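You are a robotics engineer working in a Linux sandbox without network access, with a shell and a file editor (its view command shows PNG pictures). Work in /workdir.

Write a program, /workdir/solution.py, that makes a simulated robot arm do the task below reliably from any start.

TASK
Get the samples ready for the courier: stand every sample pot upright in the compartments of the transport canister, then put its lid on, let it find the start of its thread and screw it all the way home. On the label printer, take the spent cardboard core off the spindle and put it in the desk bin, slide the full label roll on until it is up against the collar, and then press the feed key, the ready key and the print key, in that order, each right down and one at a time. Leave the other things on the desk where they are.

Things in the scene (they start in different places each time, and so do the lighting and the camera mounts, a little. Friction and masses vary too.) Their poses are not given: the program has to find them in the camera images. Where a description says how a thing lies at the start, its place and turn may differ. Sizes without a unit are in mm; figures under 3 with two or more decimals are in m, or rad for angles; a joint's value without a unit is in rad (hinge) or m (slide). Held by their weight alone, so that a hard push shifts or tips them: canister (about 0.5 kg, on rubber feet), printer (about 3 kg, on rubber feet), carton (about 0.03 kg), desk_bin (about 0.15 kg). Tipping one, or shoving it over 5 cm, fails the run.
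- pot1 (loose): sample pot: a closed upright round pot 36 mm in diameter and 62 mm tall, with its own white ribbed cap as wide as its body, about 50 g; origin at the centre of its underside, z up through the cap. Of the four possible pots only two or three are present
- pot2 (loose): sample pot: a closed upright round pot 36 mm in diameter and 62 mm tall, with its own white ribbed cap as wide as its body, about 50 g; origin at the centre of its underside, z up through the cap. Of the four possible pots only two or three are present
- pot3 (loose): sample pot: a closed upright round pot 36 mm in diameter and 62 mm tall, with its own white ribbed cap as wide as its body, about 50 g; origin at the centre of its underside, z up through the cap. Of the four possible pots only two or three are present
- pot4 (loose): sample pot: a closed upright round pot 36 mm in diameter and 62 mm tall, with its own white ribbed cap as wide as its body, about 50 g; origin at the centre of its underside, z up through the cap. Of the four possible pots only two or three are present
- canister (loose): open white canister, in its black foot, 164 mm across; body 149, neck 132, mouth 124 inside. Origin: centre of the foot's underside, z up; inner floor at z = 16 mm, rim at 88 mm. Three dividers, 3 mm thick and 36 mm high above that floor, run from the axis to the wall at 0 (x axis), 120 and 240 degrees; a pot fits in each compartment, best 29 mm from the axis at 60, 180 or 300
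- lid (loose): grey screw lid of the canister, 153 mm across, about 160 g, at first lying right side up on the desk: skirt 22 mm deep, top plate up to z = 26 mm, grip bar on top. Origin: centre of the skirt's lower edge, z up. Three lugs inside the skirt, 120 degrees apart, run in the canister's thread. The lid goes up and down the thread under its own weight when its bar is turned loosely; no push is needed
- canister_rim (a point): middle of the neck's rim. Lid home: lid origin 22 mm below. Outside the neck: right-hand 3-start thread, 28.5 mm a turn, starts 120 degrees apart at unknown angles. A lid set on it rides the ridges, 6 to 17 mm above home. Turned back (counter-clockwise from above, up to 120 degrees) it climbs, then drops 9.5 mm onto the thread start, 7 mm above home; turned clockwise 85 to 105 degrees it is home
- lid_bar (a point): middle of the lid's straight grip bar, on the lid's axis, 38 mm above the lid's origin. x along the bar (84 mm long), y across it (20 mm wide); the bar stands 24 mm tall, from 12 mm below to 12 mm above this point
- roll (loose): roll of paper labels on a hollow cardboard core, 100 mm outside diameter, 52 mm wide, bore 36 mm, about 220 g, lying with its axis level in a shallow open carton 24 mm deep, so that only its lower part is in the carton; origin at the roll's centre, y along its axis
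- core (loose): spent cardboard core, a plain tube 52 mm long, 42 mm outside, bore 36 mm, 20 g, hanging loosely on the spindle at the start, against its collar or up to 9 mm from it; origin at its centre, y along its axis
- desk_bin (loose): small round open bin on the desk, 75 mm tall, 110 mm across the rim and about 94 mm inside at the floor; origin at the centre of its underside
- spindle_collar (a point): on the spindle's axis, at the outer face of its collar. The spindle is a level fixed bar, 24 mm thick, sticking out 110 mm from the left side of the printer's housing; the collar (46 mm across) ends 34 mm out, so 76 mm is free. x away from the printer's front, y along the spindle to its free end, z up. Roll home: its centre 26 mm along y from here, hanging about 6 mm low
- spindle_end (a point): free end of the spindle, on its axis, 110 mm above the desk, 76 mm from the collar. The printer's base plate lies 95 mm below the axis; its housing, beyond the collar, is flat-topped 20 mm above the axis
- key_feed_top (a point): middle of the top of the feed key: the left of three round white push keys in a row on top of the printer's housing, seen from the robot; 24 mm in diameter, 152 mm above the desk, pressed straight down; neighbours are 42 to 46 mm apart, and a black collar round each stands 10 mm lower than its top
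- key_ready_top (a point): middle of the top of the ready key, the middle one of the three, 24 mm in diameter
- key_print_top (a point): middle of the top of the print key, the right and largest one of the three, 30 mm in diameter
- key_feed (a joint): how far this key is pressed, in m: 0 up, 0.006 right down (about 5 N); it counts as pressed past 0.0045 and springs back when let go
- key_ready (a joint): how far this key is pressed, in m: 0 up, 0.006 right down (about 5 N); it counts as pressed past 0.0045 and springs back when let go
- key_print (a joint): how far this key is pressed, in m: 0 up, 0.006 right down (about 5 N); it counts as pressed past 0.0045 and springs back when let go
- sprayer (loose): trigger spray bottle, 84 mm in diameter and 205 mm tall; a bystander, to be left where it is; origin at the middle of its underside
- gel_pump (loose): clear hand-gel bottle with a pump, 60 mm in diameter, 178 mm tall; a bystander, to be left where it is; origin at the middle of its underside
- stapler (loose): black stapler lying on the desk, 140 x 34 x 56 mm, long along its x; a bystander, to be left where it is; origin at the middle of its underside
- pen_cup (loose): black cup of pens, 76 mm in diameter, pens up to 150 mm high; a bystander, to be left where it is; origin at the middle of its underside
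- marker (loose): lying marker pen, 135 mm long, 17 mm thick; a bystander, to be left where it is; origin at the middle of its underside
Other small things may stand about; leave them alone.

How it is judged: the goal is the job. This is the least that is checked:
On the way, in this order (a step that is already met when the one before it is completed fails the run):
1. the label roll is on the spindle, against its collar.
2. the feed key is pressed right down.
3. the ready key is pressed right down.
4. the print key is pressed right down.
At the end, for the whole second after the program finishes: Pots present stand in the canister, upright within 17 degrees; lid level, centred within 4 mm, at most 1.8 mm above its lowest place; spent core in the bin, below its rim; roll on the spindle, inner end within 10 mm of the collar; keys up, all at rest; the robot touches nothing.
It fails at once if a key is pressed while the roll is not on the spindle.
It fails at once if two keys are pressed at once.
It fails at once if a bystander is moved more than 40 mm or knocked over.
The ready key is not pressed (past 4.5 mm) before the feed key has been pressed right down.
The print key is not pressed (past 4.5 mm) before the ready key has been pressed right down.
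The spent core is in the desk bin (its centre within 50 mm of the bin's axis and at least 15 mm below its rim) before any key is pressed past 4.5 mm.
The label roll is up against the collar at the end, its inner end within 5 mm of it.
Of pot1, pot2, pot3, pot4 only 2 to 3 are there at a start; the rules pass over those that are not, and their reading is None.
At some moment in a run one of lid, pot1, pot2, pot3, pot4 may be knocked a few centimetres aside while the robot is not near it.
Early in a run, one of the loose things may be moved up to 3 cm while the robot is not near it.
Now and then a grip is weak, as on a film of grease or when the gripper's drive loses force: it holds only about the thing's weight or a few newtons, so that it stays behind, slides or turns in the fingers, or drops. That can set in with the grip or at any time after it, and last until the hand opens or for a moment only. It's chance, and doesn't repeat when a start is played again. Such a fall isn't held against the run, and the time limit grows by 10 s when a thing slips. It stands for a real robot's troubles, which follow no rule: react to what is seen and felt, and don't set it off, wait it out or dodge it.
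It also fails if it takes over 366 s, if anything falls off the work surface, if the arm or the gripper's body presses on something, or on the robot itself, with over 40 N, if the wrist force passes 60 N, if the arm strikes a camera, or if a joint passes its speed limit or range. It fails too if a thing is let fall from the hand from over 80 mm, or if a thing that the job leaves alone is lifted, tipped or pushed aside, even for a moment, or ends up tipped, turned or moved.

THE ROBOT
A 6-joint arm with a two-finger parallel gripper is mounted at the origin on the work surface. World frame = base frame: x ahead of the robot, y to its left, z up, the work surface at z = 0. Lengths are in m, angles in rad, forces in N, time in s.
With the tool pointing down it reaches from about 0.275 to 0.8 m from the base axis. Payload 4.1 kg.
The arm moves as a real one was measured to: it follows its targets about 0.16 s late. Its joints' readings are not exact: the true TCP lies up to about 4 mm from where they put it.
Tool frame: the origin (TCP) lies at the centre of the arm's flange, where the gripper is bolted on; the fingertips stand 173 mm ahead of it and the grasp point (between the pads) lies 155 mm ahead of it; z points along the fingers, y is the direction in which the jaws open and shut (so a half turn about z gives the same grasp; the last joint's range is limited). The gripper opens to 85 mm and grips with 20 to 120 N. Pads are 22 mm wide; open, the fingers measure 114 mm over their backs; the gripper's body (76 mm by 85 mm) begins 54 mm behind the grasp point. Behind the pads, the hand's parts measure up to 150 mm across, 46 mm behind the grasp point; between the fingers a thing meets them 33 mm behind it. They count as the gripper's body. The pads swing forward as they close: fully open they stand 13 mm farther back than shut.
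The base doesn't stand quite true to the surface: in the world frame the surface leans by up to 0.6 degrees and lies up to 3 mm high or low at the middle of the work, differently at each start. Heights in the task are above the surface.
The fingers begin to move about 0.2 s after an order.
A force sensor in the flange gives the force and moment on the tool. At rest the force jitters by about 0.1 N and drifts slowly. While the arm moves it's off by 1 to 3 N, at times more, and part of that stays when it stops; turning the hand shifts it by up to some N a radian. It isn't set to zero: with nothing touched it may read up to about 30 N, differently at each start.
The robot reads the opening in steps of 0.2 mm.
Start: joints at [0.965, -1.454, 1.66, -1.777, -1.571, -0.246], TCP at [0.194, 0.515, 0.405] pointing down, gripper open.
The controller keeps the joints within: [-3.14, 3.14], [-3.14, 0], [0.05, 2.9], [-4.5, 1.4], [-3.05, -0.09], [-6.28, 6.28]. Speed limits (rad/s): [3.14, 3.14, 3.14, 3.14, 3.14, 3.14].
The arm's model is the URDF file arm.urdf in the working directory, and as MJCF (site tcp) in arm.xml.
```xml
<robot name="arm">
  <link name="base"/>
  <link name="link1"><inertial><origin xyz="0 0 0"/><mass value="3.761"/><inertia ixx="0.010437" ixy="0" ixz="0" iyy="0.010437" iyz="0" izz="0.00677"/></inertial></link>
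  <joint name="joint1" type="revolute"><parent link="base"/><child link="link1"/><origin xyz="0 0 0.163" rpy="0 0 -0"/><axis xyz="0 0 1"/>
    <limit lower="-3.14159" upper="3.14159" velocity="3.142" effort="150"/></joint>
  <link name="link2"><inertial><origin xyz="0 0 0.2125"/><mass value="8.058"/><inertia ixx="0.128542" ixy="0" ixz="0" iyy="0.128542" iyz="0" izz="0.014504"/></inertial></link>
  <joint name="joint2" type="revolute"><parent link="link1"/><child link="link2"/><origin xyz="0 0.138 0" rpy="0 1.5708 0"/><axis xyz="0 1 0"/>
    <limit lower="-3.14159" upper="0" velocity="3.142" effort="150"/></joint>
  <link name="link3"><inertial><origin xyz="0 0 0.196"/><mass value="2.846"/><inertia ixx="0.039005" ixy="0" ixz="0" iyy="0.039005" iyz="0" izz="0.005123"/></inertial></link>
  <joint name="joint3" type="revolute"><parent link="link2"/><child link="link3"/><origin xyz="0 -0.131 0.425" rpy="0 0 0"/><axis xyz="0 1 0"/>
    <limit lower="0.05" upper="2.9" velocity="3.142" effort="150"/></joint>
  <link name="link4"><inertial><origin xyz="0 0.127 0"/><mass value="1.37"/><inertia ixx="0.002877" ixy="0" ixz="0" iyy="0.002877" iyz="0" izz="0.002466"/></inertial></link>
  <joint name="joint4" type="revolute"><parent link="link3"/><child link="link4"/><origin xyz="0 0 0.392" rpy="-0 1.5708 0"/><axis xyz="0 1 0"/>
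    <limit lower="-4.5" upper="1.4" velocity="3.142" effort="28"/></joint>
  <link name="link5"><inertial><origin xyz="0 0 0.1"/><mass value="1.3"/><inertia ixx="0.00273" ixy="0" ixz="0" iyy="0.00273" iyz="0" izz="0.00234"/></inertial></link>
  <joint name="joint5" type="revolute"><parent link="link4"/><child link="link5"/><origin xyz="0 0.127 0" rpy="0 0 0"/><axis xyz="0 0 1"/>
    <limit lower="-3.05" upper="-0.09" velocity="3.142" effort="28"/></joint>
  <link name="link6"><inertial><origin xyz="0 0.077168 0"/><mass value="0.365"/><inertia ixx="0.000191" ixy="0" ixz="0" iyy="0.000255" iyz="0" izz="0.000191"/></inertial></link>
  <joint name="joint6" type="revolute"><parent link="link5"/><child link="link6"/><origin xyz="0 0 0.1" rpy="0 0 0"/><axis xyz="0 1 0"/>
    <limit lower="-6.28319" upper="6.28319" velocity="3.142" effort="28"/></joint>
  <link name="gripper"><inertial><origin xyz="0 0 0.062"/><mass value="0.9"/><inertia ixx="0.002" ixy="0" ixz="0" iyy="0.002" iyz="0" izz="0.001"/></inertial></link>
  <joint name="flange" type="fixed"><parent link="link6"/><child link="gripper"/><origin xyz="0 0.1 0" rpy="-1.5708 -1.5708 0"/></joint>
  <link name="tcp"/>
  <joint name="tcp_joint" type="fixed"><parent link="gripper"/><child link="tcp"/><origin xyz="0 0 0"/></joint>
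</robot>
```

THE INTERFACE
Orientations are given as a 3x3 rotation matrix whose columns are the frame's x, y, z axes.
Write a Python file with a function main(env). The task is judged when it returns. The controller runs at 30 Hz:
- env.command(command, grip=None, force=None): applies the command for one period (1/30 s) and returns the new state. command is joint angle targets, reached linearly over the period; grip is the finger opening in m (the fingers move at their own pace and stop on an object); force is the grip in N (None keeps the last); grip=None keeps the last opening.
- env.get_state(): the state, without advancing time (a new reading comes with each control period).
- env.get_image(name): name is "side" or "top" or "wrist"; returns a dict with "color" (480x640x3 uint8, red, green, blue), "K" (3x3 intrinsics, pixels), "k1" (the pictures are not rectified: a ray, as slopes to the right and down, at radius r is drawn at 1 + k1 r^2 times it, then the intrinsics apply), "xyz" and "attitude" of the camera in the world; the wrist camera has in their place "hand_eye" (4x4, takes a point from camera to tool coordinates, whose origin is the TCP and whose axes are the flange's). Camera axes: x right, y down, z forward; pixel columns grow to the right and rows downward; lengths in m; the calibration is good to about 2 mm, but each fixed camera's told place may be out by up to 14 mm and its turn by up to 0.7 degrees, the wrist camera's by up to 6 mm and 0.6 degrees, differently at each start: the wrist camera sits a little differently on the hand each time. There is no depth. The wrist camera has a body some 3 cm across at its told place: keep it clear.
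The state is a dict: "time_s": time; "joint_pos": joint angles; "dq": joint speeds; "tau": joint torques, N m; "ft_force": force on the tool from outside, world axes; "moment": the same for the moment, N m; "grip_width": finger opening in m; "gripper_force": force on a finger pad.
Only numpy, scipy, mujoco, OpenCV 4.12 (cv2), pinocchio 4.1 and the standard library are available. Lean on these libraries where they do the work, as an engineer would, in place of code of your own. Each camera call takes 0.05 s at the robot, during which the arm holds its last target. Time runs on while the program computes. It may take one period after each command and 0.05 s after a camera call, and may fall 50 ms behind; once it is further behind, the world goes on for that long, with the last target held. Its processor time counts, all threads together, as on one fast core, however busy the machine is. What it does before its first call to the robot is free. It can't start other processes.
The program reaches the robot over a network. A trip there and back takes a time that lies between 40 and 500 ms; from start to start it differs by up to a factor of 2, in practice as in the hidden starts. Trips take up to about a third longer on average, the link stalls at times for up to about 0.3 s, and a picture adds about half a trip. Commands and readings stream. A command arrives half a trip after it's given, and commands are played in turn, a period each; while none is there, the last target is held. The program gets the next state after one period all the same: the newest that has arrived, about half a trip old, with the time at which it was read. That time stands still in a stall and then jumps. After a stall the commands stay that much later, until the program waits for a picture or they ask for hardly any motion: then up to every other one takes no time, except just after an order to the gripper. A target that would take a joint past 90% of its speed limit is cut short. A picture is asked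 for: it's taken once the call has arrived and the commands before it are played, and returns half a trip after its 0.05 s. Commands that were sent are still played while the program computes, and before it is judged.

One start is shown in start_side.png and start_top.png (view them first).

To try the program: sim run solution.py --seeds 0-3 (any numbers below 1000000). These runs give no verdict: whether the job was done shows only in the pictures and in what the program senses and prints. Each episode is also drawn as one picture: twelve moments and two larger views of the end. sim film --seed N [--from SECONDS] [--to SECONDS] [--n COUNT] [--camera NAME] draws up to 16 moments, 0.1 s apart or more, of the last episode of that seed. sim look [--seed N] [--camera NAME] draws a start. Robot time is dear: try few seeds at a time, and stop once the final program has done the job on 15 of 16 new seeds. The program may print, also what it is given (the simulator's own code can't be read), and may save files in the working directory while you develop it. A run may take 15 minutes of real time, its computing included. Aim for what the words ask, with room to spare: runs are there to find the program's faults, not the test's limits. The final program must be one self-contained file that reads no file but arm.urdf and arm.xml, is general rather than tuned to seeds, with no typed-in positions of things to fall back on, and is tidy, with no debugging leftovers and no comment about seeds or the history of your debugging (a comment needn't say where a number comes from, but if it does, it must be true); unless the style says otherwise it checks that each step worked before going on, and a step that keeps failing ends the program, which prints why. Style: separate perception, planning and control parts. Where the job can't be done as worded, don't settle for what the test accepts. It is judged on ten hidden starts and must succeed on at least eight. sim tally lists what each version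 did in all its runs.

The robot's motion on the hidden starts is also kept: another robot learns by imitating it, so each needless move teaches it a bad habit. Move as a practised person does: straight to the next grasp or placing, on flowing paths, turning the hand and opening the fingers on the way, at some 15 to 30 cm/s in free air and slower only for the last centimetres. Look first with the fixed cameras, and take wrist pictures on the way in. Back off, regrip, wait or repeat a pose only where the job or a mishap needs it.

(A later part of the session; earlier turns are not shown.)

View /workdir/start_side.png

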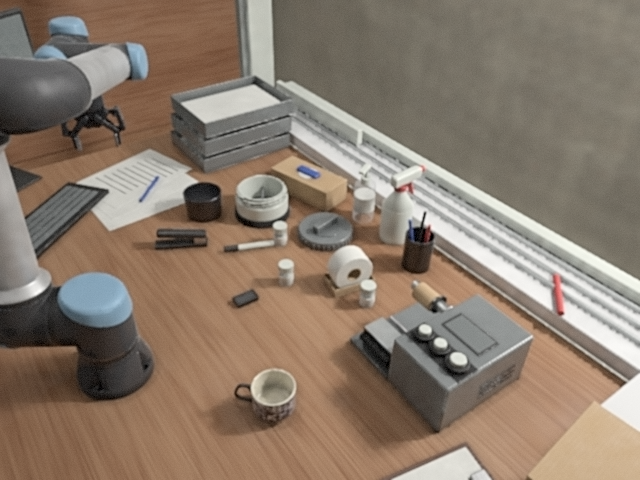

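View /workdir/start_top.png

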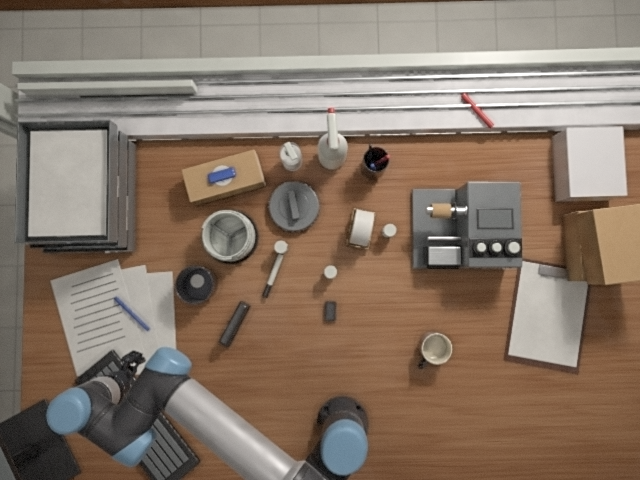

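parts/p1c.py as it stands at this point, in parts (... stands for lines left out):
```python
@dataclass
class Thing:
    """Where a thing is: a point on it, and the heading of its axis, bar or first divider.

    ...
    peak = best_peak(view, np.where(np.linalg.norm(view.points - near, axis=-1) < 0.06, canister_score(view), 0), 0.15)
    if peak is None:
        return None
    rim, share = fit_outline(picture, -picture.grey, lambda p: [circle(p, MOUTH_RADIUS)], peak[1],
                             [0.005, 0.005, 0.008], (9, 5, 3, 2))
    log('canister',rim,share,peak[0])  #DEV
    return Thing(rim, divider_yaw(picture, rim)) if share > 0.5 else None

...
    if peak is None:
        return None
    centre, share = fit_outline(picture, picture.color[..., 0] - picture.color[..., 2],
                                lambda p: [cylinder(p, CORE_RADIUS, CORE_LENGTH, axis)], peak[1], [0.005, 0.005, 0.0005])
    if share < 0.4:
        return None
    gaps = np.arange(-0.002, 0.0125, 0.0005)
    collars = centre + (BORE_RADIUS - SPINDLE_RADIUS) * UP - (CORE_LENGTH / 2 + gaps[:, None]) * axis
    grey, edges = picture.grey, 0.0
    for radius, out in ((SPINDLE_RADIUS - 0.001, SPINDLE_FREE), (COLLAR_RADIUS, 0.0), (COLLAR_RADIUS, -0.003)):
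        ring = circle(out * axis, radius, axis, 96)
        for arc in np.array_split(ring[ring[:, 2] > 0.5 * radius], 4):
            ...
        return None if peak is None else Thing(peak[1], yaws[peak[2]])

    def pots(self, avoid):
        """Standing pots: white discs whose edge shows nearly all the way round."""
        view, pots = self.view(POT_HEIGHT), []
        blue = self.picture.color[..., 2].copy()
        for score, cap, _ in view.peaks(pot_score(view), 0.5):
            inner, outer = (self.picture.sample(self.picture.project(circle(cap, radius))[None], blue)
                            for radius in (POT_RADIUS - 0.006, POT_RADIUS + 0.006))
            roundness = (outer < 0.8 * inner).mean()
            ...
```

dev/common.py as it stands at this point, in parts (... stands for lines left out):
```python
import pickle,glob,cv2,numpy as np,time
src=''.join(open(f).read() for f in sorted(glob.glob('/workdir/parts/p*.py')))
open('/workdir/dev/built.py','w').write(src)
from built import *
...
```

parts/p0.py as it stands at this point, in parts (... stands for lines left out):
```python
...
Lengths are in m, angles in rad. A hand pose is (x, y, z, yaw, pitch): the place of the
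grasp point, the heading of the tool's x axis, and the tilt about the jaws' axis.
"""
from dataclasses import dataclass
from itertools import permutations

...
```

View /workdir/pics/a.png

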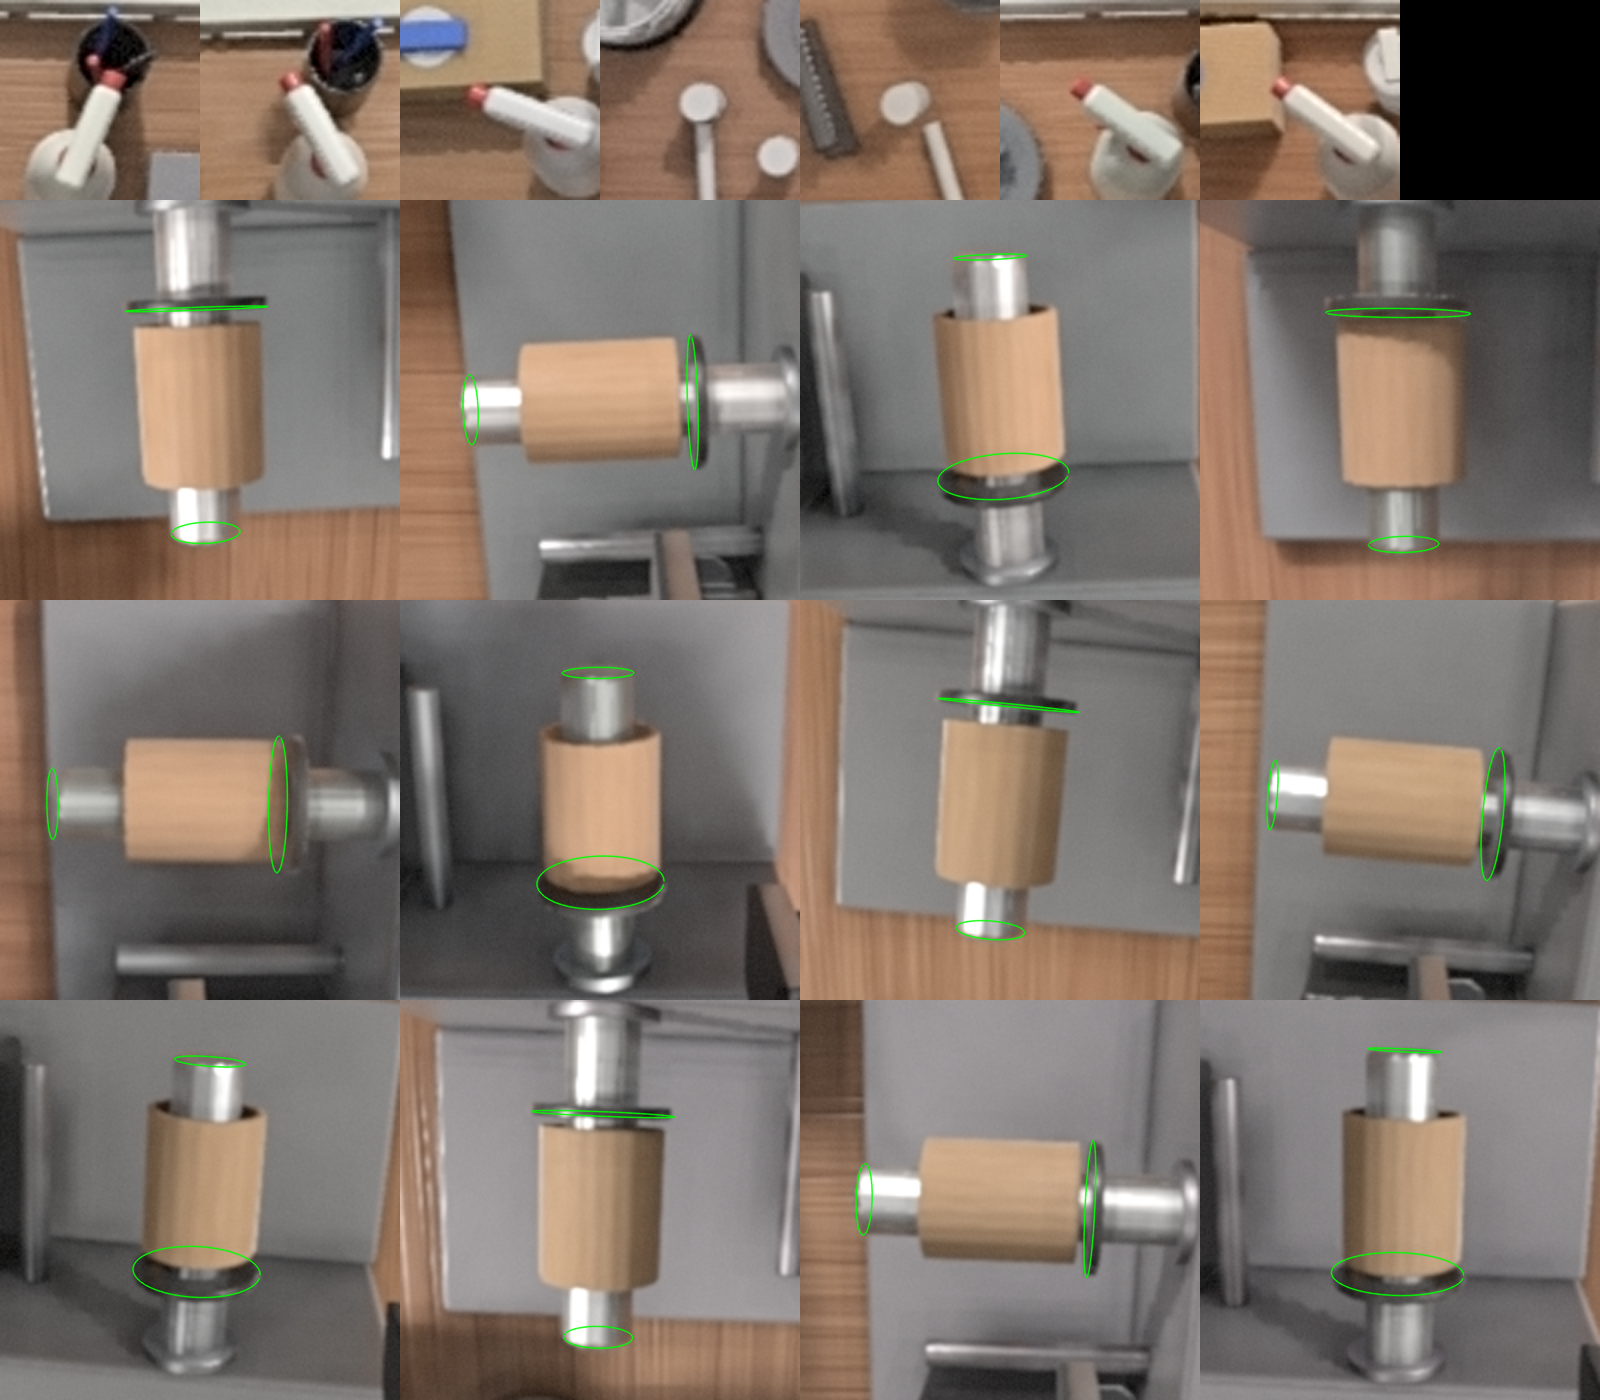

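```bash
cd /workdir; python - <<'E'
s=open('parts/p1c.py').read()
s=s.replace("view.peaks(pot_score(view), 0.5):\n            inner","view.peaks(pot_score(view) - 20 * view.ring(view.red, 0, 0.04), 0.5):\n            inner")
s=s.replace('''white discs whose edge shows nearly all the way round."""''','''white discs with an edge nearly all round, and no red nozzle beside them."""''')
s=s.replace("(COLLAR_RADIUS, -0.003)","(COLLAR_RADIUS, -0.004)").replace("peak[1], [0.005, 0.005, 0.0005])","peak[1], [0.005, 0.005, 0.004])")
s=s.replace('''    rim, share = fit_outline(picture, -picture.grey, lambda p: [circle(p, MOUTH_RADIUS)], peak[1],
                             [0.005, 0.005, 0.008], (9, 5, 3, 2))
''','''    grey, spokes = picture.grey, circle(0.0, 1.0)
    tries = peak[1] + np.mgrid[-5:6, -5:6, -10:11:2.5].reshape(3, -1).T * 0.001
    inside, outside = (picture.sample(picture.project(tries[:, None] + (MOUTH_RADIUS + side) * spokes), grey)
                       for side in (-0.0012, 0.0012))
    rim, share = fit_outline(picture, -grey, lambda p: [circle(p, MOUTH_RADIUS)],
                             tries[np.clip(outside - inside, -25, 25).mean(1).argmax()], [0.005, 0.005, 0.008], (3, 2))
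''')
open('parts/p1c.py','w').write(s)
E
cat > parts/p2.py <<'E'
class WristCamera:
    """The wrist camera's place on the hand, refined as the job goes on."""

    def __init__(self, shots, opening):
        self.on_fingers = self.hand_eye = calibrate_on_fingers(shots, opening)
        self.sightings = []

    def picture(self, shot, tool, opening):
        picture = Picture(shot, tool @ self.hand_eye)
        tip = tool @ [PAD_WIDTH / 2, 0.0, GRASP_DEPTH + tip_reach(opening), 1.0]
        picture.visible[int(picture.project(tip[:3])[1]):] = 0
        return picture

    def refine(self, point, tool):
        """Tilt the camera about the fingertips until all sightings of one fixed point agree.

        Returns the agreed place of the point. A point that has moved starts a new series.
        """
        sighting = (tool, np.linalg.solve(tool @ self.hand_eye, [*point, 1.0]))
        self.sightings = [(frame, seen) for frame, seen in self.sightings
                          if apart(frame @ self.hand_eye @ seen, point) < 0.006] + [sighting]
        pivot = (GRASP_DEPTH + tip_reach(FULL_OPENING)) * UP

        def tilted(tilt):
            turn = np.eye(4)
            turn[:3, :3] = Rotation.from_rotvec([*tilt, 0.0]).as_matrix()
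            turn[:3, 3] = pivot - turn[:3, :3] @ pivot
            return turn @ self.on_fingers

        def residuals(p):
            places = np.array([(frame @ tilted(p[3:]) @ seen)[:3] for frame, seen in self.sightings])
            return np.r_[(places - p[:3]).ravel() / 0.0004, p[3:] / (0.5 * DEG)]

        found = least_squares(residuals, [*point, 0.0, 0.0], x_scale=0.001).x
        self.hand_eye = tilted(found[3:])
        log('refine',found[:3],found[3:]/DEG,residuals(found)*.4)  #DEV
        return found[:3]


class Desk:
    """The desk's height and lean in the arm's frame, fitted to measured heights."""

    def __init__(self):
        self.information = np.diag(np.array([0.004, 0.007, 0.007]) ** -2.0)
        self.evidence = np.zeros(3)

    @staticmethod
    def _terms(point):
        return np.array([1.0, point[0] - np.mean(REACH), point[1]])

    def note(self, point, above_desk, spread):
        terms = self._terms(point)
        self.information += np.outer(terms, terms) / spread ** 2
        self.evidence += terms * (point[2] - above_desk) / spread ** 2

    def height(self, point):
        return self._terms(point) @ np.linalg.solve(self.information, self.evidence)

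    def above(self, point, height):
        return np.array([point[0], point[1], self.height(point) + height])


def printer_outline(core, back=-0.245, forth=0.075):
    """Corners of a stretch of the printer along its spindle, measured from the core."""
    along, depth = heading(core.yaw), heading(core.yaw - np.pi / 2)
    return np.array([core.point + a * along + d * depth
                     for a, d in ((back, -0.155), (back, 0.09), (forth, 0.09), (forth, -0.155))])


class Scene:
    """What is believed about the desk: rough from above at first, exact once seen by the hand."""

    def __init__(self, picture):
        survey = Survey(picture)
        self.desk = Desk()
        self.canister = self._required(survey.canister(), "canister")
        keys = self._required(survey.keys(), "printer's keys")
        self.keys = Thing(keys[1])
        self.core = self._required(survey.core(keys), "spent core")
        self.printer = Thing(self.core.point.copy(), self.core.yaw)
        taken = [(self.canister.point, 0.09), (self.keys.point, 0.12), (self.core.point, 0.05)]
        self.lid = self._required(survey.lid(taken), "lid")
        self.bin = self._required(survey.bin(taken), "bin")
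        taken += [(self.lid.point, LID_RADIUS), (self.bin.point, BIN_RADIUS)]
        self.roll = self._required(survey.roll(taken), "label roll")
        self.pots = self._required(survey.pots(taken)[:3] or None, "sample pots")
        self.collar = None
        self.first_view = picture
        self.bystanders = self._bystanders(survey.view(0.07))
        self.offset = np.zeros(3)
        self._offsets = []
        self._rough = [self.canister, self.keys, self.core, self.printer, self.lid, self.bin, self.roll, *self.pots]

    @staticmethod
    def _required(thing, name):
        if thing is None:
            raise StepFailed(f"the top camera does not show the {name}")
        return thing

    def solids(self, without=()):
        """(vertices, height) of each of the job's things."""
        solids = [(self.canister, circle(self.canister.point, FOOT_RADIUS - 0.006), CANISTER_RIM),
                  (self.bin, circle(self.bin.point, BIN_RADIUS), BIN_HEIGHT),
                  (self.lid, circle(self.lid.point, LID_RADIUS), self.lid.point[2]),
                  (self.lid, circle(self.lid.point, BAR_LENGTH / 2), self.lid.point[2] + BAR_TOP - LID_PLATE),
                  (self.roll, roll_shape(self.roll.point, self.roll.yaw), self.roll.point[2] + ROLL_RADIUS),
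                  (self.printer, printer_outline(self.printer, forth=-0.06), KEY_HEIGHT),
                  (self.printer, printer_outline(self.printer, forth=0.04), 0.08),
                  (self.printer, cylinder(self.printer.point, COLLAR_RADIUS, 0.10, heading(self.printer.yaw)),
                   HOUSING_TOP)]
        solids += [(pot, circle(pot.point, POT_HEIGHT / 2 if pot.toppled else POT_RADIUS), POT_HEIGHT)
                   for pot in self.pots]
        return [(vertices, height) for thing, vertices, height in solids if thing not in without]

    def _bystanders(self, view):
        """(points, height) of whatever else stands on the desk, its height judged from its look."""
        def disc(radius):
            return cv2.getStructuringElement(cv2.MORPH_ELLIPSE, (2 * round(radius / view.step) + 1,) * 2)

        def thicker(mask, radius):
            inner = cv2.distanceTransform(mask, cv2.DIST_L2, 3) * view.step > radius
            return cv2.distanceTransform(np.uint8(~inner), cv2.DIST_L2, 3) * view.step <= radius

        free = np.ones(view.seen.shape, np.uint8)
        for vertices, height in self.solids() + [(printer_outline(self.printer), 0.02)]:
            corners = np.concatenate([vertices * [1, 1, 0] + z * UP for z in (0.0, height)])
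            cells = (self.first_view.on_plane(self.first_view.project(corners), view.points[0, 0, 2])
                     - view.points[0, 0]) / view.step
            cv2.fillConvexPoly(free, cv2.convexHull(np.int32(cells[:, 1::-1].round())), 0)
        free = cv2.erode(free, disc(0.006))
        other = cv2.morphologyEx(np.uint8((view.plain > 0.5) | view.red), cv2.MORPH_CLOSE, disc(0.004)) & free
        narrow = ~thicker(other, 0.055)
        bottles = thicker(other, 0.021) & narrow
        boxes = thicker(np.uint8(view.card > 0.5) & free, 0.010)
        small = thicker(other, 0.013) & narrow
        tips = self.first_view.on_plane(self.first_view.project(view.points), 0.19)[view.red]
        return [(np.r_[view.points[bottles], tips], 0.205), (view.points[boxes], 0.09), (view.points[small], 0.056)]

    def update(self, thing, seen):
        """Take over a wrist measurement; what only the top camera has seen moves along with it."""
        if thing in self._rough:
            self._rough.remove(thing)
            self._offsets.append((seen.point - thing.point + self.offset) * [1, 1, 0])
            change = np.median(self._offsets, axis=0) - self.offset
            self.offset = self.offset + change
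            for other in self._rough:
                other.point = other.point + change
        thing.point, thing.yaw, thing.toppled = seen.point, seen.yaw, seen.toppled

    def glance(self, picture, things):
        """Bring up to date those of the things that happen to show in a wrist picture."""
        kinds = {self.canister: (canister_score, 0.4), self.lid: (lid_score, 0.65), self.bin: (bin_score, 0.6)}
        for thing in things:
            if picture.shows(circle(thing.point, 0.02)):
                score, least = kinds.get(thing, (pot_score, 0.7))
                view = PlanView(picture, self.desk.above(thing.point, thing.point[2]), 0.13, 0.004)
                peak = best_peak(view, score(view) * (np.linalg.norm(view.points - thing.point, axis=-1) < 0.04), least)
                if peak is not None:
                    self.update(thing, Thing(np.r_[peak[1][:2], thing.point[2]], thing.yaw))


E
sed -i 's/^@dataclass\nclass Thing/X/' parts/p1c.py; python - <<'E'
s=open('/workdir/parts/p1c.py').read().replace("@dataclass\nclass Thing","@dataclass(eq=False)\nclass Thing"); open('/workdir/parts/p1c.py','w').write(s)
E
cat > parts/p3b.py <<'E'
def hand_points(opening):
    """Points over the outside of the hand, its camera and the wrist, in the tool frame."""
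    def slab(x, y, z, centre=(0.0, 0.0)):
        return [(centre[0] + a, centre[1] + b, z) for a in np.linspace(-x, x, int(x / 0.012) + 2)
                for b in np.linspace(-y, y, int(y / 0.012) + 2)]

    tip, half = GRASP_DEPTH + tip_reach(opening), opening / 2
    return np.array(slab(0.011, half + 0.009, tip) + slab(0.012, half + 0.015, tip - 0.015)
                    + slab(0.018, half + 0.032, tip - 0.042) + slab(0.020, 0.068, 0.090)
                    + slab(0.038, 0.043, 0.101) + slab(0.018, 0.018, 0.052, (0.066, 0.024))
                    + slab(0.042, 0.042, 0.0) + slab(0.055, 0.055, -0.10))


def placed(points, pose):
    frame = tool_frame(pose)
    return points @ frame[:3, :3].T + frame[:3, 3]


def in_tool(points, pose):
    frame = tool_frame(pose)
    return (points - frame[:3, 3]) @ frame[:3, :3]


class Obstacles:
    """Distance maps of what stands on the desk, one for each height."""

    STEP, CORNER, SIZE = 0.004, np.array([0.0, -0.76]), (250, 380)
    SIDE_MARGIN, TOP_MARGIN = 0.02, 0.028

    def __init__(self, scene, without=()):
        masks = {}

        def mask(height):
            return masks.setdefault(round(float(height), 2), np.ones(self.SIZE, np.uint8))

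        for vertices, height in scene.solids(without):
            cv2.fillConvexPoly(mask(height), cv2.convexHull(np.column_stack(self._cells(vertices)[::-1])), 0)
        for points, height in scene.bystanders:
            mask(height + 0.001)[self._cells(points + scene.offset)] = 0
        self.heights = np.array(list(masks))
        self.maps = np.stack([cv2.distanceTransform(m, cv2.DIST_L2, 5) for m in masks.values()], axis=-1) * self.STEP

    def _cells(self, points):
        cells = np.clip(((points[:, :2] - self.CORNER) / self.STEP).round(), 0, np.subtract(self.SIZE, 1))
        return tuple(np.int32(cells.T))

    def clearance(self, body, pose):
        points = placed(body, pose)
        return np.hypot(self.maps[self._cells(points)], np.maximum(points[:, 2:] - self.heights, 0)).min()

    def safe_height(self, body, pose):
        """The lowest height of the grasp point at which the body is well clear of everything."""
        points = placed(body, at_height(pose, 0.0))
        close = self.maps[self._cells(points)] < self.SIDE_MARGIN
        return (close * self.heights - points[:, 2:]).max() + self.TOP_MARGIN

    def route(self, body, start, goal, ceiling=np.inf):
        """Legs up, over and down to the goal, no higher at either end than the way needs."""
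        share = np.linspace(0, 1, 4 + int(apart(start, goal) / 0.02 + abs(goal[3] - start[3]) / 0.4))
        needed = np.minimum([self.safe_height(body, start + s * (goal - start)) for s in share], ceiling)
        first = max(start[2], needed[0])
        ends = []
        for rise in np.linspace(first, max(first, needed.max()), 8):
            ends.append((rise, max(goal[2], (rise + (needed[1:] - rise) / share[1:]).max())))
        rise, fall = min(ends, key=lambda e: e[0] + e[1] + np.hypot(apart(start, goal), e[0] - e[1]))
        return [Leg(at_height(start, rise), blend=0.045), Leg(at_height(goal, fall), blend=0.045), Leg(goal)]

    def best_pose(self, body, poses, effort):
        """Of several poses, the one that needs the least effort among those with room around them."""
        return min(poses, key=lambda pose: effort(pose) - 1500 * min(self.clearance(body, pose), 0.02))


def slowed(legs, stretch=0.015, speed=NEAR_SPEED):
    """The same legs, with the last of the way down taken slowly."""
    goal = legs[-1].pose
    top = max(legs[-2].pose[2], goal[2] + stretch + 0.015)
    return legs[:-2] + [Leg(at_height(goal, top), blend=0.045), Leg(shifted(goal, stretch * UP)), Leg(goal, speed)]


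def turns_of(yaw, period, point, spare=0.2):
    """All headings equal to yaw modulo the period that the last joint can reach above a point."""
    middle = np.arctan2(point[1], point[0]) - 0.3
    yaws = middle + wrap(yaw - middle, period) + period * np.arange(-72, 73)
    return yaws[abs(yaws - middle) < 2 * np.pi - 0.3 - spare]


def nearest_turn(yaw, period, point, near, spare=0.2):
    return min(turns_of(yaw, period, point, spare), key=lambda turn: abs(turn - near))


E
cat > parts/p4b.py <<'E'
class Slipped(Exception):
    """The fingers have lost what they held."""


class Arm:
    """Streams hand poses to the robot and keeps track of the grip."""

    def __init__(self, env):
        self.env = env
        self.kinematics = Kinematics()
        self.state = env.get_state()
        self.joints = np.array(self.state["joint_pos"], float)
        self.pose = self.kinematics.pose(self.joints)
        self.opening, self.squeeze = FULL_OPENING, 20.0
        self.held_width = None
        self.recent = deque([self.state], maxlen=5)

    @property
    def width(self):
        return self.state["grip_width"]

    def measured_pose(self):
        return self.kinematics.pose(self.state["joint_pos"], self.pose[3])

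    def wrench(self, count=2):
        """Force and moment on the tool, averaged over the last few readings."""
        return np.mean([np.r_[s["ft_force"], s["moment"]] for s in list(self.recent)[-count:]], axis=0)

    def step(self, pose=None):
        if pose is not None:
            self.joints, self.pose = self.kinematics.joints(pose, self.joints), pose
        self.state = self.env.command(self.joints, grip=self.opening, force=self.squeeze)
        self.recent.append(self.state)

    def lost_grip(self):
        return self.held_width is not None and self.width < self.held_width - 0.006

    def move(self, legs, until=None):
        """Follow the legs; brakes early and returns True as soon as until() is true."""
        path = timed_path(self.pose, legs)
        for i, pose in enumerate(path):
            self.step(pose)
            if self.lost_grip():
                for ahead in np.cumsum(np.linspace(1, 0, 8)[1:]):
                    self.step(np.array([np.interp(i + ahead, np.arange(len(path)), column) for column in path.T]))
                raise Slipped
            if until is not None and until():
                return True
        return False

    def wait(self, until, longest):
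        for _ in range(round(longest / PERIOD)):
            if until():
                return True
            self.step()
        return False

    def settle(self):
        """Hold until the readings show the arm at its target."""
        self.wait(lambda: abs(self.state["joint_pos"] - self.joints).max() < 6e-4, 1.5)

    def shoot(self, camera):
        """A picture, taken once the arm has caught up with its last target."""
        if camera == "wrist":
            self.wait(lambda: abs(self.state["joint_pos"] - self.joints).max() < 3e-4, 0.2)
        shot = self.env.get_image(camera)
        self.state = self.env.get_state()
        self.recent.extend([self.state] * self.recent.maxlen)
        if self.lost_grip():
            raise Slipped
        return shot

    def fingers_still(self):
        first = self.recent[0]
        return self.state["time_s"] - first["time_s"] > 0.08 and abs(self.width - first["grip_width"]) < 0.0003

    def grip(self, width, squeeze, tolerance=0.004):
        """Close on a thing of the given width."""
        before = self.opening
        self.opening, self.squeeze = 0.0, squeeze
        self.wait(lambda: self.width < before - 0.003 and self.fingers_still(), 2.5)
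        log('grip',self.width,self.state['gripper_force'],self.state['time_s'])  #DEV
        if abs(self.width - width) > tolerance:
            raise Slipped
        self.held_width = self.width

    def release(self, opening):
        self.opening, self.held_width = opening, None
        self.wait(lambda: self.width > opening - 0.0015, 2.0)

    def feel(self, legs, measure, limit):
        """Follow the legs until measure(change of wrench) passes the limit.

        Returns the pose at which it did, or None if the legs ended without.
        """
        free = self.wrench(4)

        def touching():
            return measure(self.wrench() - free) > limit

        arrived = self.move(legs, touching) or self.wait(
            lambda: touching() or abs(self.state["joint_pos"] - self.joints).max() < 6e-4, 1.5)
        return self.measured_pose() if arrived and touching() else None


E
sed -i 's/^from dataclasses import dataclass/from collections import deque\nfrom dataclasses import dataclass/' parts/p0.py
cat > parts/p5.py <<'E'
# ======================================================================================
# The job
# ======================================================================================

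class Job:
    SLOT_RADIUS = 0.0305
    POT_GRASP = 0.060

    def __init__(self, env):
        self.arm = Arm(env)
        self.park = self.arm.pose
        self.first_shot = self.arm.shoot("wrist")
        self.scene = Scene(Picture.from_fixed_camera(self.arm.shoot("top")))
        self.desk = self.scene.desk
        self.camera = None
        self.load = np.empty((0, 3))
        self.filled = []

    def body(self, opening=None):
        return np.r_[hand_points(max(self.arm.opening, self.arm.width) if opening is None else opening), self.load]

    def look(self):
        shot = self.arm.shoot("wrist")
        if self.camera is None:
            self.camera = WristCamera([self.first_shot, shot], self.arm.width)
        picture = self.camera.picture(shot, tool_frame(self.arm.pose), self.arm.width)
        log('look',len(REC['pics']),self.arm.state['time_s'],self.arm.pose); REC['pics'].append((shot,picture.frame,self.arm.pose,self.arm.width))  #DEV
        return picture

    def view_from_above(self, pose, height, without=(), back=0.03):
        """Travel to where the wrist camera sees the goal, and take a picture."""
        obstacles, body = Obstacles(self.scene, without), self.body()
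        lookout = shifted(pose, -back * heading(pose[3]))
        lookout[2] = max(height, obstacles.safe_height(body, lookout), obstacles.safe_height(body, pose))
        self.arm.move(obstacles.route(body, self.arm.pose, lookout))
        return self.look()

    def descend(self, pose, without=(), **slow):
        legs = Obstacles(self.scene, without).route(self.body(), self.arm.pose, pose, ceiling=self.arm.pose[2])
        self.arm.move(slowed(legs, **slow))

    def let_go(self, opening):
        self.arm.release(opening)
        self.load = np.empty((0, 3))

    def slots(self):
        canister = self.scene.canister
        angles = canister.yaw + np.array([60, 180, 300]) * DEG
        return [a for a in angles if all(abs(wrap(a - full)) > 60 * DEG for full in self.filled)]

    def slot_pose(self, angle, yaw_near):
        point = self.desk.above(self.scene.canister.point + self.SLOT_RADIUS * heading(angle), CANISTER_FLOOR + self.POT_GRASP)
        return hand_pose(point, nearest_turn(angle + np.pi, 2 * np.pi, point, yaw_near))

    def pot_grasp(self, pot, weight=1):
        def effort(pose):
            onward = min(abs(self.slot_pose(angle, pose[3])[3] - pose[3]) for angle in self.slots())
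            return weight * (pose[3] - self.arm.pose[3]) ** 2 + onward ** 2
        point = self.desk.above(pot.point, self.POT_GRASP)
        poses = [hand_pose(point, yaw) for yaw in turns_of(self.arm.pose[3], 15 * DEG, point) if abs(yaw - self.arm.pose[3]) < 3.3]
        ob=Obstacles(self.scene, [pot])
        pose=ob.best_pose(hand_points(0.054), poses, effort)
        log('clear',ob.clearance(hand_points(.054),pose))
        return pose

    def pack_pot(self, pot):
        arm, scene = self.arm, self.scene
        picture = self.view_from_above(self.pot_grasp(pot), 0.18)
        scene.glance(picture, [scene.canister, scene.lid, scene.bin] + [p for p in scene.pots if p is not pot])
        seen = next(measure_pot(picture, self.desk.above(pot.point, POT_HEIGHT), 0.004))
        scene.update(pot, seen)
        self.desk.note(pot.point, POT_HEIGHT, 0.003)
        arm.opening = 0.054
        self.descend(self.pot_grasp(pot, 30))
        arm.grip(2 * POT_RADIUS, 25)
        self.load = cylinder((GRASP_DEPTH + self.POT_GRASP - POT_HEIGHT / 2) * UP, POT_RADIUS + 0.001, POT_HEIGHT)[::4]
        angle = min(self.slots(), key=lambda a: abs(self.slot_pose(a, arm.pose[3])[3] - arm.pose[3]))
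        picture = self.view_from_above(self.slot_pose(angle, arm.pose[3]), 0.19, [pot], back=0.0)
        picture.hide(placed(self.load, arm.pose))
        self.sight_canister(picture)
        angle = min(self.slots(), key=lambda a: abs(wrap(a - angle)))
        goal=self.slot_pose(angle, arm.pose[3])
        self.descend(shifted(goal,.005*UP), [pot])
        arm.settle()
        c=arm.feel([Leg(shifted(goal,-.006*UP),.004)],lambda w:w[2],3)
        log('pot floor', None if c is None else (c-goal)[2], arm.wrench())
        self.let_go(0.044)
        scene.pots.remove(pot)
        self.filled.append(angle)

    def sight_canister(self, picture):
        canister = self.scene.canister
        seen = measure_canister(picture, self.desk.above(canister.point, CANISTER_RIM))
        if self.filled and apart(seen.point, canister.point) < 0.006:
            seen.yaw = canister.yaw
        seen.point = self.camera.refine(seen.point, tool_frame(self.arm.pose))
        self.scene.update(canister, seen)
        self.desk.note(seen.point, CANISTER_RIM, 0.001)

    def lid(self):
        arm, scene = self.arm, self.scene
        lid = scene.lid
        self.sight_canister(self.view_from_above(arm.pose, 0.18, back=0.02))
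        def grasp():
            point = self.desk.above(lid.point, LID_PLATE + 0.005 + tip_reach(BAR_WIDTH))
            poses = [hand_pose(point, yaw) for yaw in turns_of(lid.yaw, np.pi, point)]
            return Obstacles(scene, [lid]).best_pose(hand_points(0.044), poses, lambda pose: abs(pose[3] - arm.pose[3]))
        picture = self.view_from_above(grasp(), 0.19)
        scene.update(lid, measure_lid(picture, self.desk.above(lid.point, LID_PLATE), 0.004, [(scene.canister.point, 0.1)]))
        self.descend(grasp())
        arm.grip(BAR_WIDTH, 40)
        self.look()
        hold = LID_PLATE + 0.005 + tip_reach(BAR_WIDTH)
        self.load = np.r_[circle((GRASP_DEPTH + hold) * UP, LID_RADIUS, count=24),circle((GRASP_DEPTH + hold) * UP, LID_RADIUS/2, count=8)]
        home = hand_pose(scene.canister.point + (LID_HOME - CANISTER_RIM + hold) * UP, np.clip(arm.pose[3],-2.5,3))
        picture = self.view_from_above(home, 0.0, [lid], back=0.0)
        def see(h):
            p=self.look()
            x,sh=fit_lid(p,home[:3]+(LID_PLATE-hold+h)*UP,[.003,.003,.01],(16,8,4,2))
            log('lid rel',(x-home[:3]-(LID_PLATE-hold)*UP)*1e3,sh, arm.wrench())
            return x[2]-home[2]-LID_PLATE+hold
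        arm.move([Leg(shifted(home,.026*UP))])
        see(.026)
        c=arm.feel([Leg(shifted(home,.003*UP),.005)],lambda w:w[2],4)
        log('lid contact', None if c is None else (c-home)[2], arm.wrench())
        h=(c-home)[2]
        self.let_go(0.024)
        arm.move([Leg(shifted(home,.016*UP))])
        see(h)
        back=(THREAD_CREST-h)/THREAD_LEAD+30*DEG
        top=shifted(home,.016*UP)
        for f in (.5,1):
            arm.move([Leg(top+[0,0,0,back*f,0],turn_rate=1.0)])
            see(.012)
        end=shifted(home,.002*UP)+[0,0,0,back-80*DEG,0]; end[2]+=.004
        arm.move([Leg(end,turn_rate=1.0)])
        see(.004)
        c=arm.feel([Leg(end+[0,0,-.002,-90*DEG,0],turn_rate=.3)],lambda w:w[5],.25)
        log('stop',None if c is None else (c[3]-home[3]-back)/DEG,arm.wrench())
        see(0)
        self.let_go(0.04)
        see(0)
        lid.point=scene.canister.point+.004*UP

    def core(self):
        arm, scene = self.arm, self.scene
        core = scene.core
        def grasp():
            return hand_pose(core.point + 0.006 * UP, nearest_turn(core.yaw + np.pi, 2 * np.pi, core.point, arm.pose[3]))
        arm.opening = 0.062
        picture = self.view_from_above(grasp(), 0.21, back=0.04)
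        hang = SPINDLE_HEIGHT - BORE_RADIUS + SPINDLE_RADIUS
        seen, collar = measure_spindle(picture, Thing(self.desk.above(core.point, hang), core.yaw))
        log('desk',self.desk.height(core.point))
        self.desk.note(seen.point, hang, 0.002)
        scene.update(core, seen); scene.update(scene.printer, seen)
        scene.collar = collar
        core.point=self.desk.above(core.point,hang)
        self.descend(grasp())
        arm.grip(2 * CORE_RADIUS, 25)
        axis = heading(collar.yaw)
        self.load = in_tool(cylinder(core.point, CORE_RADIUS, CORE_LENGTH, axis)[::4], arm.pose)
        lifted = shifted(arm.pose, 0.0055 * UP + 0.003 * axis)
        off = shifted(lifted, (SPINDLE_FREE + CORE_LENGTH / 2 + 0.009 - (core.point - collar.point) @ axis) * axis)
        arm.move([Leg(lifted, NEAR_SPEED, 0.003), Leg(off, 0.15)])
        drop = hand_pose(scene.bin.point, arm.pose[3])
        picture = self.view_from_above(drop, 0.19, [core], back=.02)
        picture.hide(placed(self.load, arm.pose))
        scene.update(scene.bin, measure_bin(picture, self.desk.above(scene.bin.point, BIN_HEIGHT)))
        self.descend(hand_pose(self.desk.above(scene.bin.point, 0.06), arm.pose[3]))
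        self.let_go(0.05)
        self.view_from_above(arm.pose, 0.16, back=0.02)

    def roll(self):
        arm, scene = self.arm, self.scene
        roll, collar = scene.roll, scene.collar
        hold = COLLAR_RADIUS + 0.008 + tip_reach(ROLL_WIDTH)
        def grasp():
            point = self.desk.above(roll.point, ROLL_RADIUS + 0.003 + hold)
            return hand_pose(point, nearest_turn(roll.yaw + np.pi / 2, np.pi, point, arm.pose[3]))
        arm.opening = 0.074
        picture = self.view_from_above(grasp(), 0.21)
        scene.update(roll, measure_roll(picture, self.desk.above(roll.point, ROLL_RADIUS + 0.003), 0.004))
        log('desk',self.desk.height(roll.point))
        self.descend(grasp())
        arm.grip(ROLL_WIDTH, 60)
        self.load = in_tool(roll_shape(arm.pose[:3] - hold * UP, arm.pose[3] + np.pi / 2)[::2], arm.pose)
        axis = heading(collar.yaw)
        home = hand_pose(self.desk.above(collar.point + ROLL_WIDTH / 2 * axis, SPINDLE_HEIGHT + hold),
                         nearest_turn(collar.yaw + np.pi / 2, np.pi, collar.point, arm.pose[3]))
        entry = shifted(home, (SPINDLE_FREE + 0.007) * axis)
        arm.move(Obstacles(scene, [roll]).route(self.body(), arm.pose, entry))
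        picture = self.look()
        fit_roll(picture, Thing(arm.pose[:3] - hold * UP, collar.yaw), [.005,.005,.005,.02]); log('exp',arm.pose[:3] - hold * UP)
        c=arm.feel([Leg(shifted(entry,-.014*axis),.02),Leg(shifted(home,.006*axis),.07),Leg(shifted(home,-.004*axis),.005)],lambda w:w[:3]@axis,5)
        log('roll stop',None if c is None else (c-home)[:3]@axis,arm.wrench())
        if c is not None: arm.move([Leg(shifted(c,.001*axis))])
        arm.settle()
        c=arm.feel([Leg(shifted(arm.pose,-.010*UP),.003)],lambda w:w[2],4)
        log('roll down',None if c is None else (c-home)[2],arm.wrench())
        self.let_go(0.062)
        roll.point=arm.pose[:3]-hold*UP; roll.yaw=collar.yaw
        picture=self.view_from_above(arm.pose,.25,back=0)
        fit_roll(picture, roll, [.005,.005,.005,.02])

    def keys(self):
        arm, scene = self.arm, self.scene
        arm.opening=0.
        picture=self.view_from_above(hand_pose(scene.keys.point,arm.pose[3]),.25,back=.04)
        keys=measure_keys(picture,self.desk.above(scene.keys.point,KEY_HEIGHT),scene.collar.yaw)
        for key in keys:
            top=hand_pose(key+tip_reach(0)*UP,arm.pose[3])
            arm.move([Leg(at_height(arm.pose,max(arm.pose[2],top[2]+.015)),blend=.008),Leg(shifted(top,.015*UP),blend=.008),Leg(shifted(top,.005*UP))])
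            arm.settle()
            c=arm.feel([Leg(shifted(top,-.011*UP),.003)],lambda w:w[2],8)
            log('key',None if c is None else (c-top)[2],arm.wrench(),arm.state['time_s'])
        arm.move([Leg(shifted(top,.05*UP))])
        arm.settle()

    def run(self):
        while self.scene.pots:
            self.pack_pot(min(self.scene.pots, key=lambda pot: apart(pot.point, self.arm.pose)))
        self.lid(); self.core(); self.roll(); self.keys()


def main(env):
    try:
        Job(env).run()
    except StepFailed as failure:
        print(f"Stopped: {failure}.")
E
cat > dev/tail.py <<'E'

REC=dict(pics=[],states=[],shots=[])
_main=main
class Rec:
    def __init__(s,e): s.e=e; s.get_state=e.get_state
    def command(s,q,grip=None,force=None):
        st=s.e.command(q,grip=grip,force=force); REC['states'].append((q,grip,st)); return st
    def get_image(s,n):
        im=s.e.get_image(n); REC['shots'].append((n,im)); return im
def main(env):
    import pickle,traceback,io,contextlib
    buf=io.StringIO()
    with contextlib.redirect_stdout(buf):
        try: _main(Rec(env))
        except BaseException: print(traceback.format_exc())
    top=[i for n,i in REC['shots'] if n=='top'][0]
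    tag='%06d'%(int(abs(top['xyz'][0])*1e8)%1000000)
    pickle.dump(REC,open(f'data/r_{tag}.pkl','wb')); open(f'data/r_{tag}.log','w').write(buf.getvalue())
    print('TAG',tag)
E
cat > dev/run.py <<'E'
import sys,glob,subprocess,re,os
os.chdir('/workdir')
src=''.join(open(f).read() for f in sorted(glob.glob('parts/p*.py')))
extra=open(sys.argv[2]).read() if len(sys.argv)>2 else ''
open('dev/trial.py','w').write(src+open('dev/tail.py').read()+extra)
out=subprocess.run(['sim','run','dev/trial.py','--seeds',sys.argv[1]],capture_output=True,text=True); out=out.stdout+out.stderr
for l in out.splitlines():
    m=re.match(r'seed (\d+):',l)
    if m: seed=m.group(1)
    m=re.search(r'TAG (\d+)',l)
    if m:
        for e in ('pkl','log'): os.replace(f'data/r_{m.group(1)}.{e}',f'data/run{seed}.{e}')
        for x in open(f'data/run{seed}.log'):
            if x[0].isupper(): print('     ',x.rstrip())
    elif 'printed' not in l: print(l.replace('peaks (forces smoothed over 0.04 s; joint_speed as a share of its limit):',''))
E
cat > dev/t7.py <<'E'
from common import *
ims=[]
for i,s in tops():
    t=time.time(); p=Picture.from_fixed_camera(s); sc=Scene(p); print(i,len(sc.pots),'%.2f'%(time.time()-t),end='; ')
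    im=s['color'][:,:,::-1].copy()
    for (P,h),c in zip(sc.bystanders[::-1],((0,255,0),(255,0,0),(0,0,255))):
        u=p.project(P).round().astype(int); u=u[(u[:,0]<640)&(u[:,1]<480)]; im[u[:,1],u[:,0]]=im[u[:,1],u[:,0]]//2+np.array(c)//2
    ims.append(im[100:390,130:560])
sheet(ims[:20],4,'a.png')
E
cd dev; python t7.py
```

View /workdir/pics/a.png

```text
0 2 0.84; 1 2 0.93; 2 2 0.96; 3 2 0.61; 4 3 0.70; 5 2 0.72; 6 2 0.95; 7 3 0.93; 100 3 0.69; 101 2 0.81; 102 2 0.79; 103 2 0.88; 104 3 0.86; 105 3 0.74; 106 2 0.79; 107 3 0.97; 108 2 0.98; 109 3 0.82; 110 3 0.72; 111 2 0.71; 112 3 0.72; 113 2 0.97; 114 3 0.85; 115 3 1.02; 116 3 0.83; 117 3 0.88; 118 2 1.02; 119 3 0.97; 120 2 0.77; 121 3 0.76; 122 3 0.53; 123 2 0.42; 124 3 0.58; 125 3 0.59; 126 3 0.66; 127 3 0.71; 128 3 0.78; 129 2 0.89; 130 3 0.89; 131 3 0.96; 132 3 0.88; 133 2 0.77; 134 3 0.81; 135 3 1.14;
```

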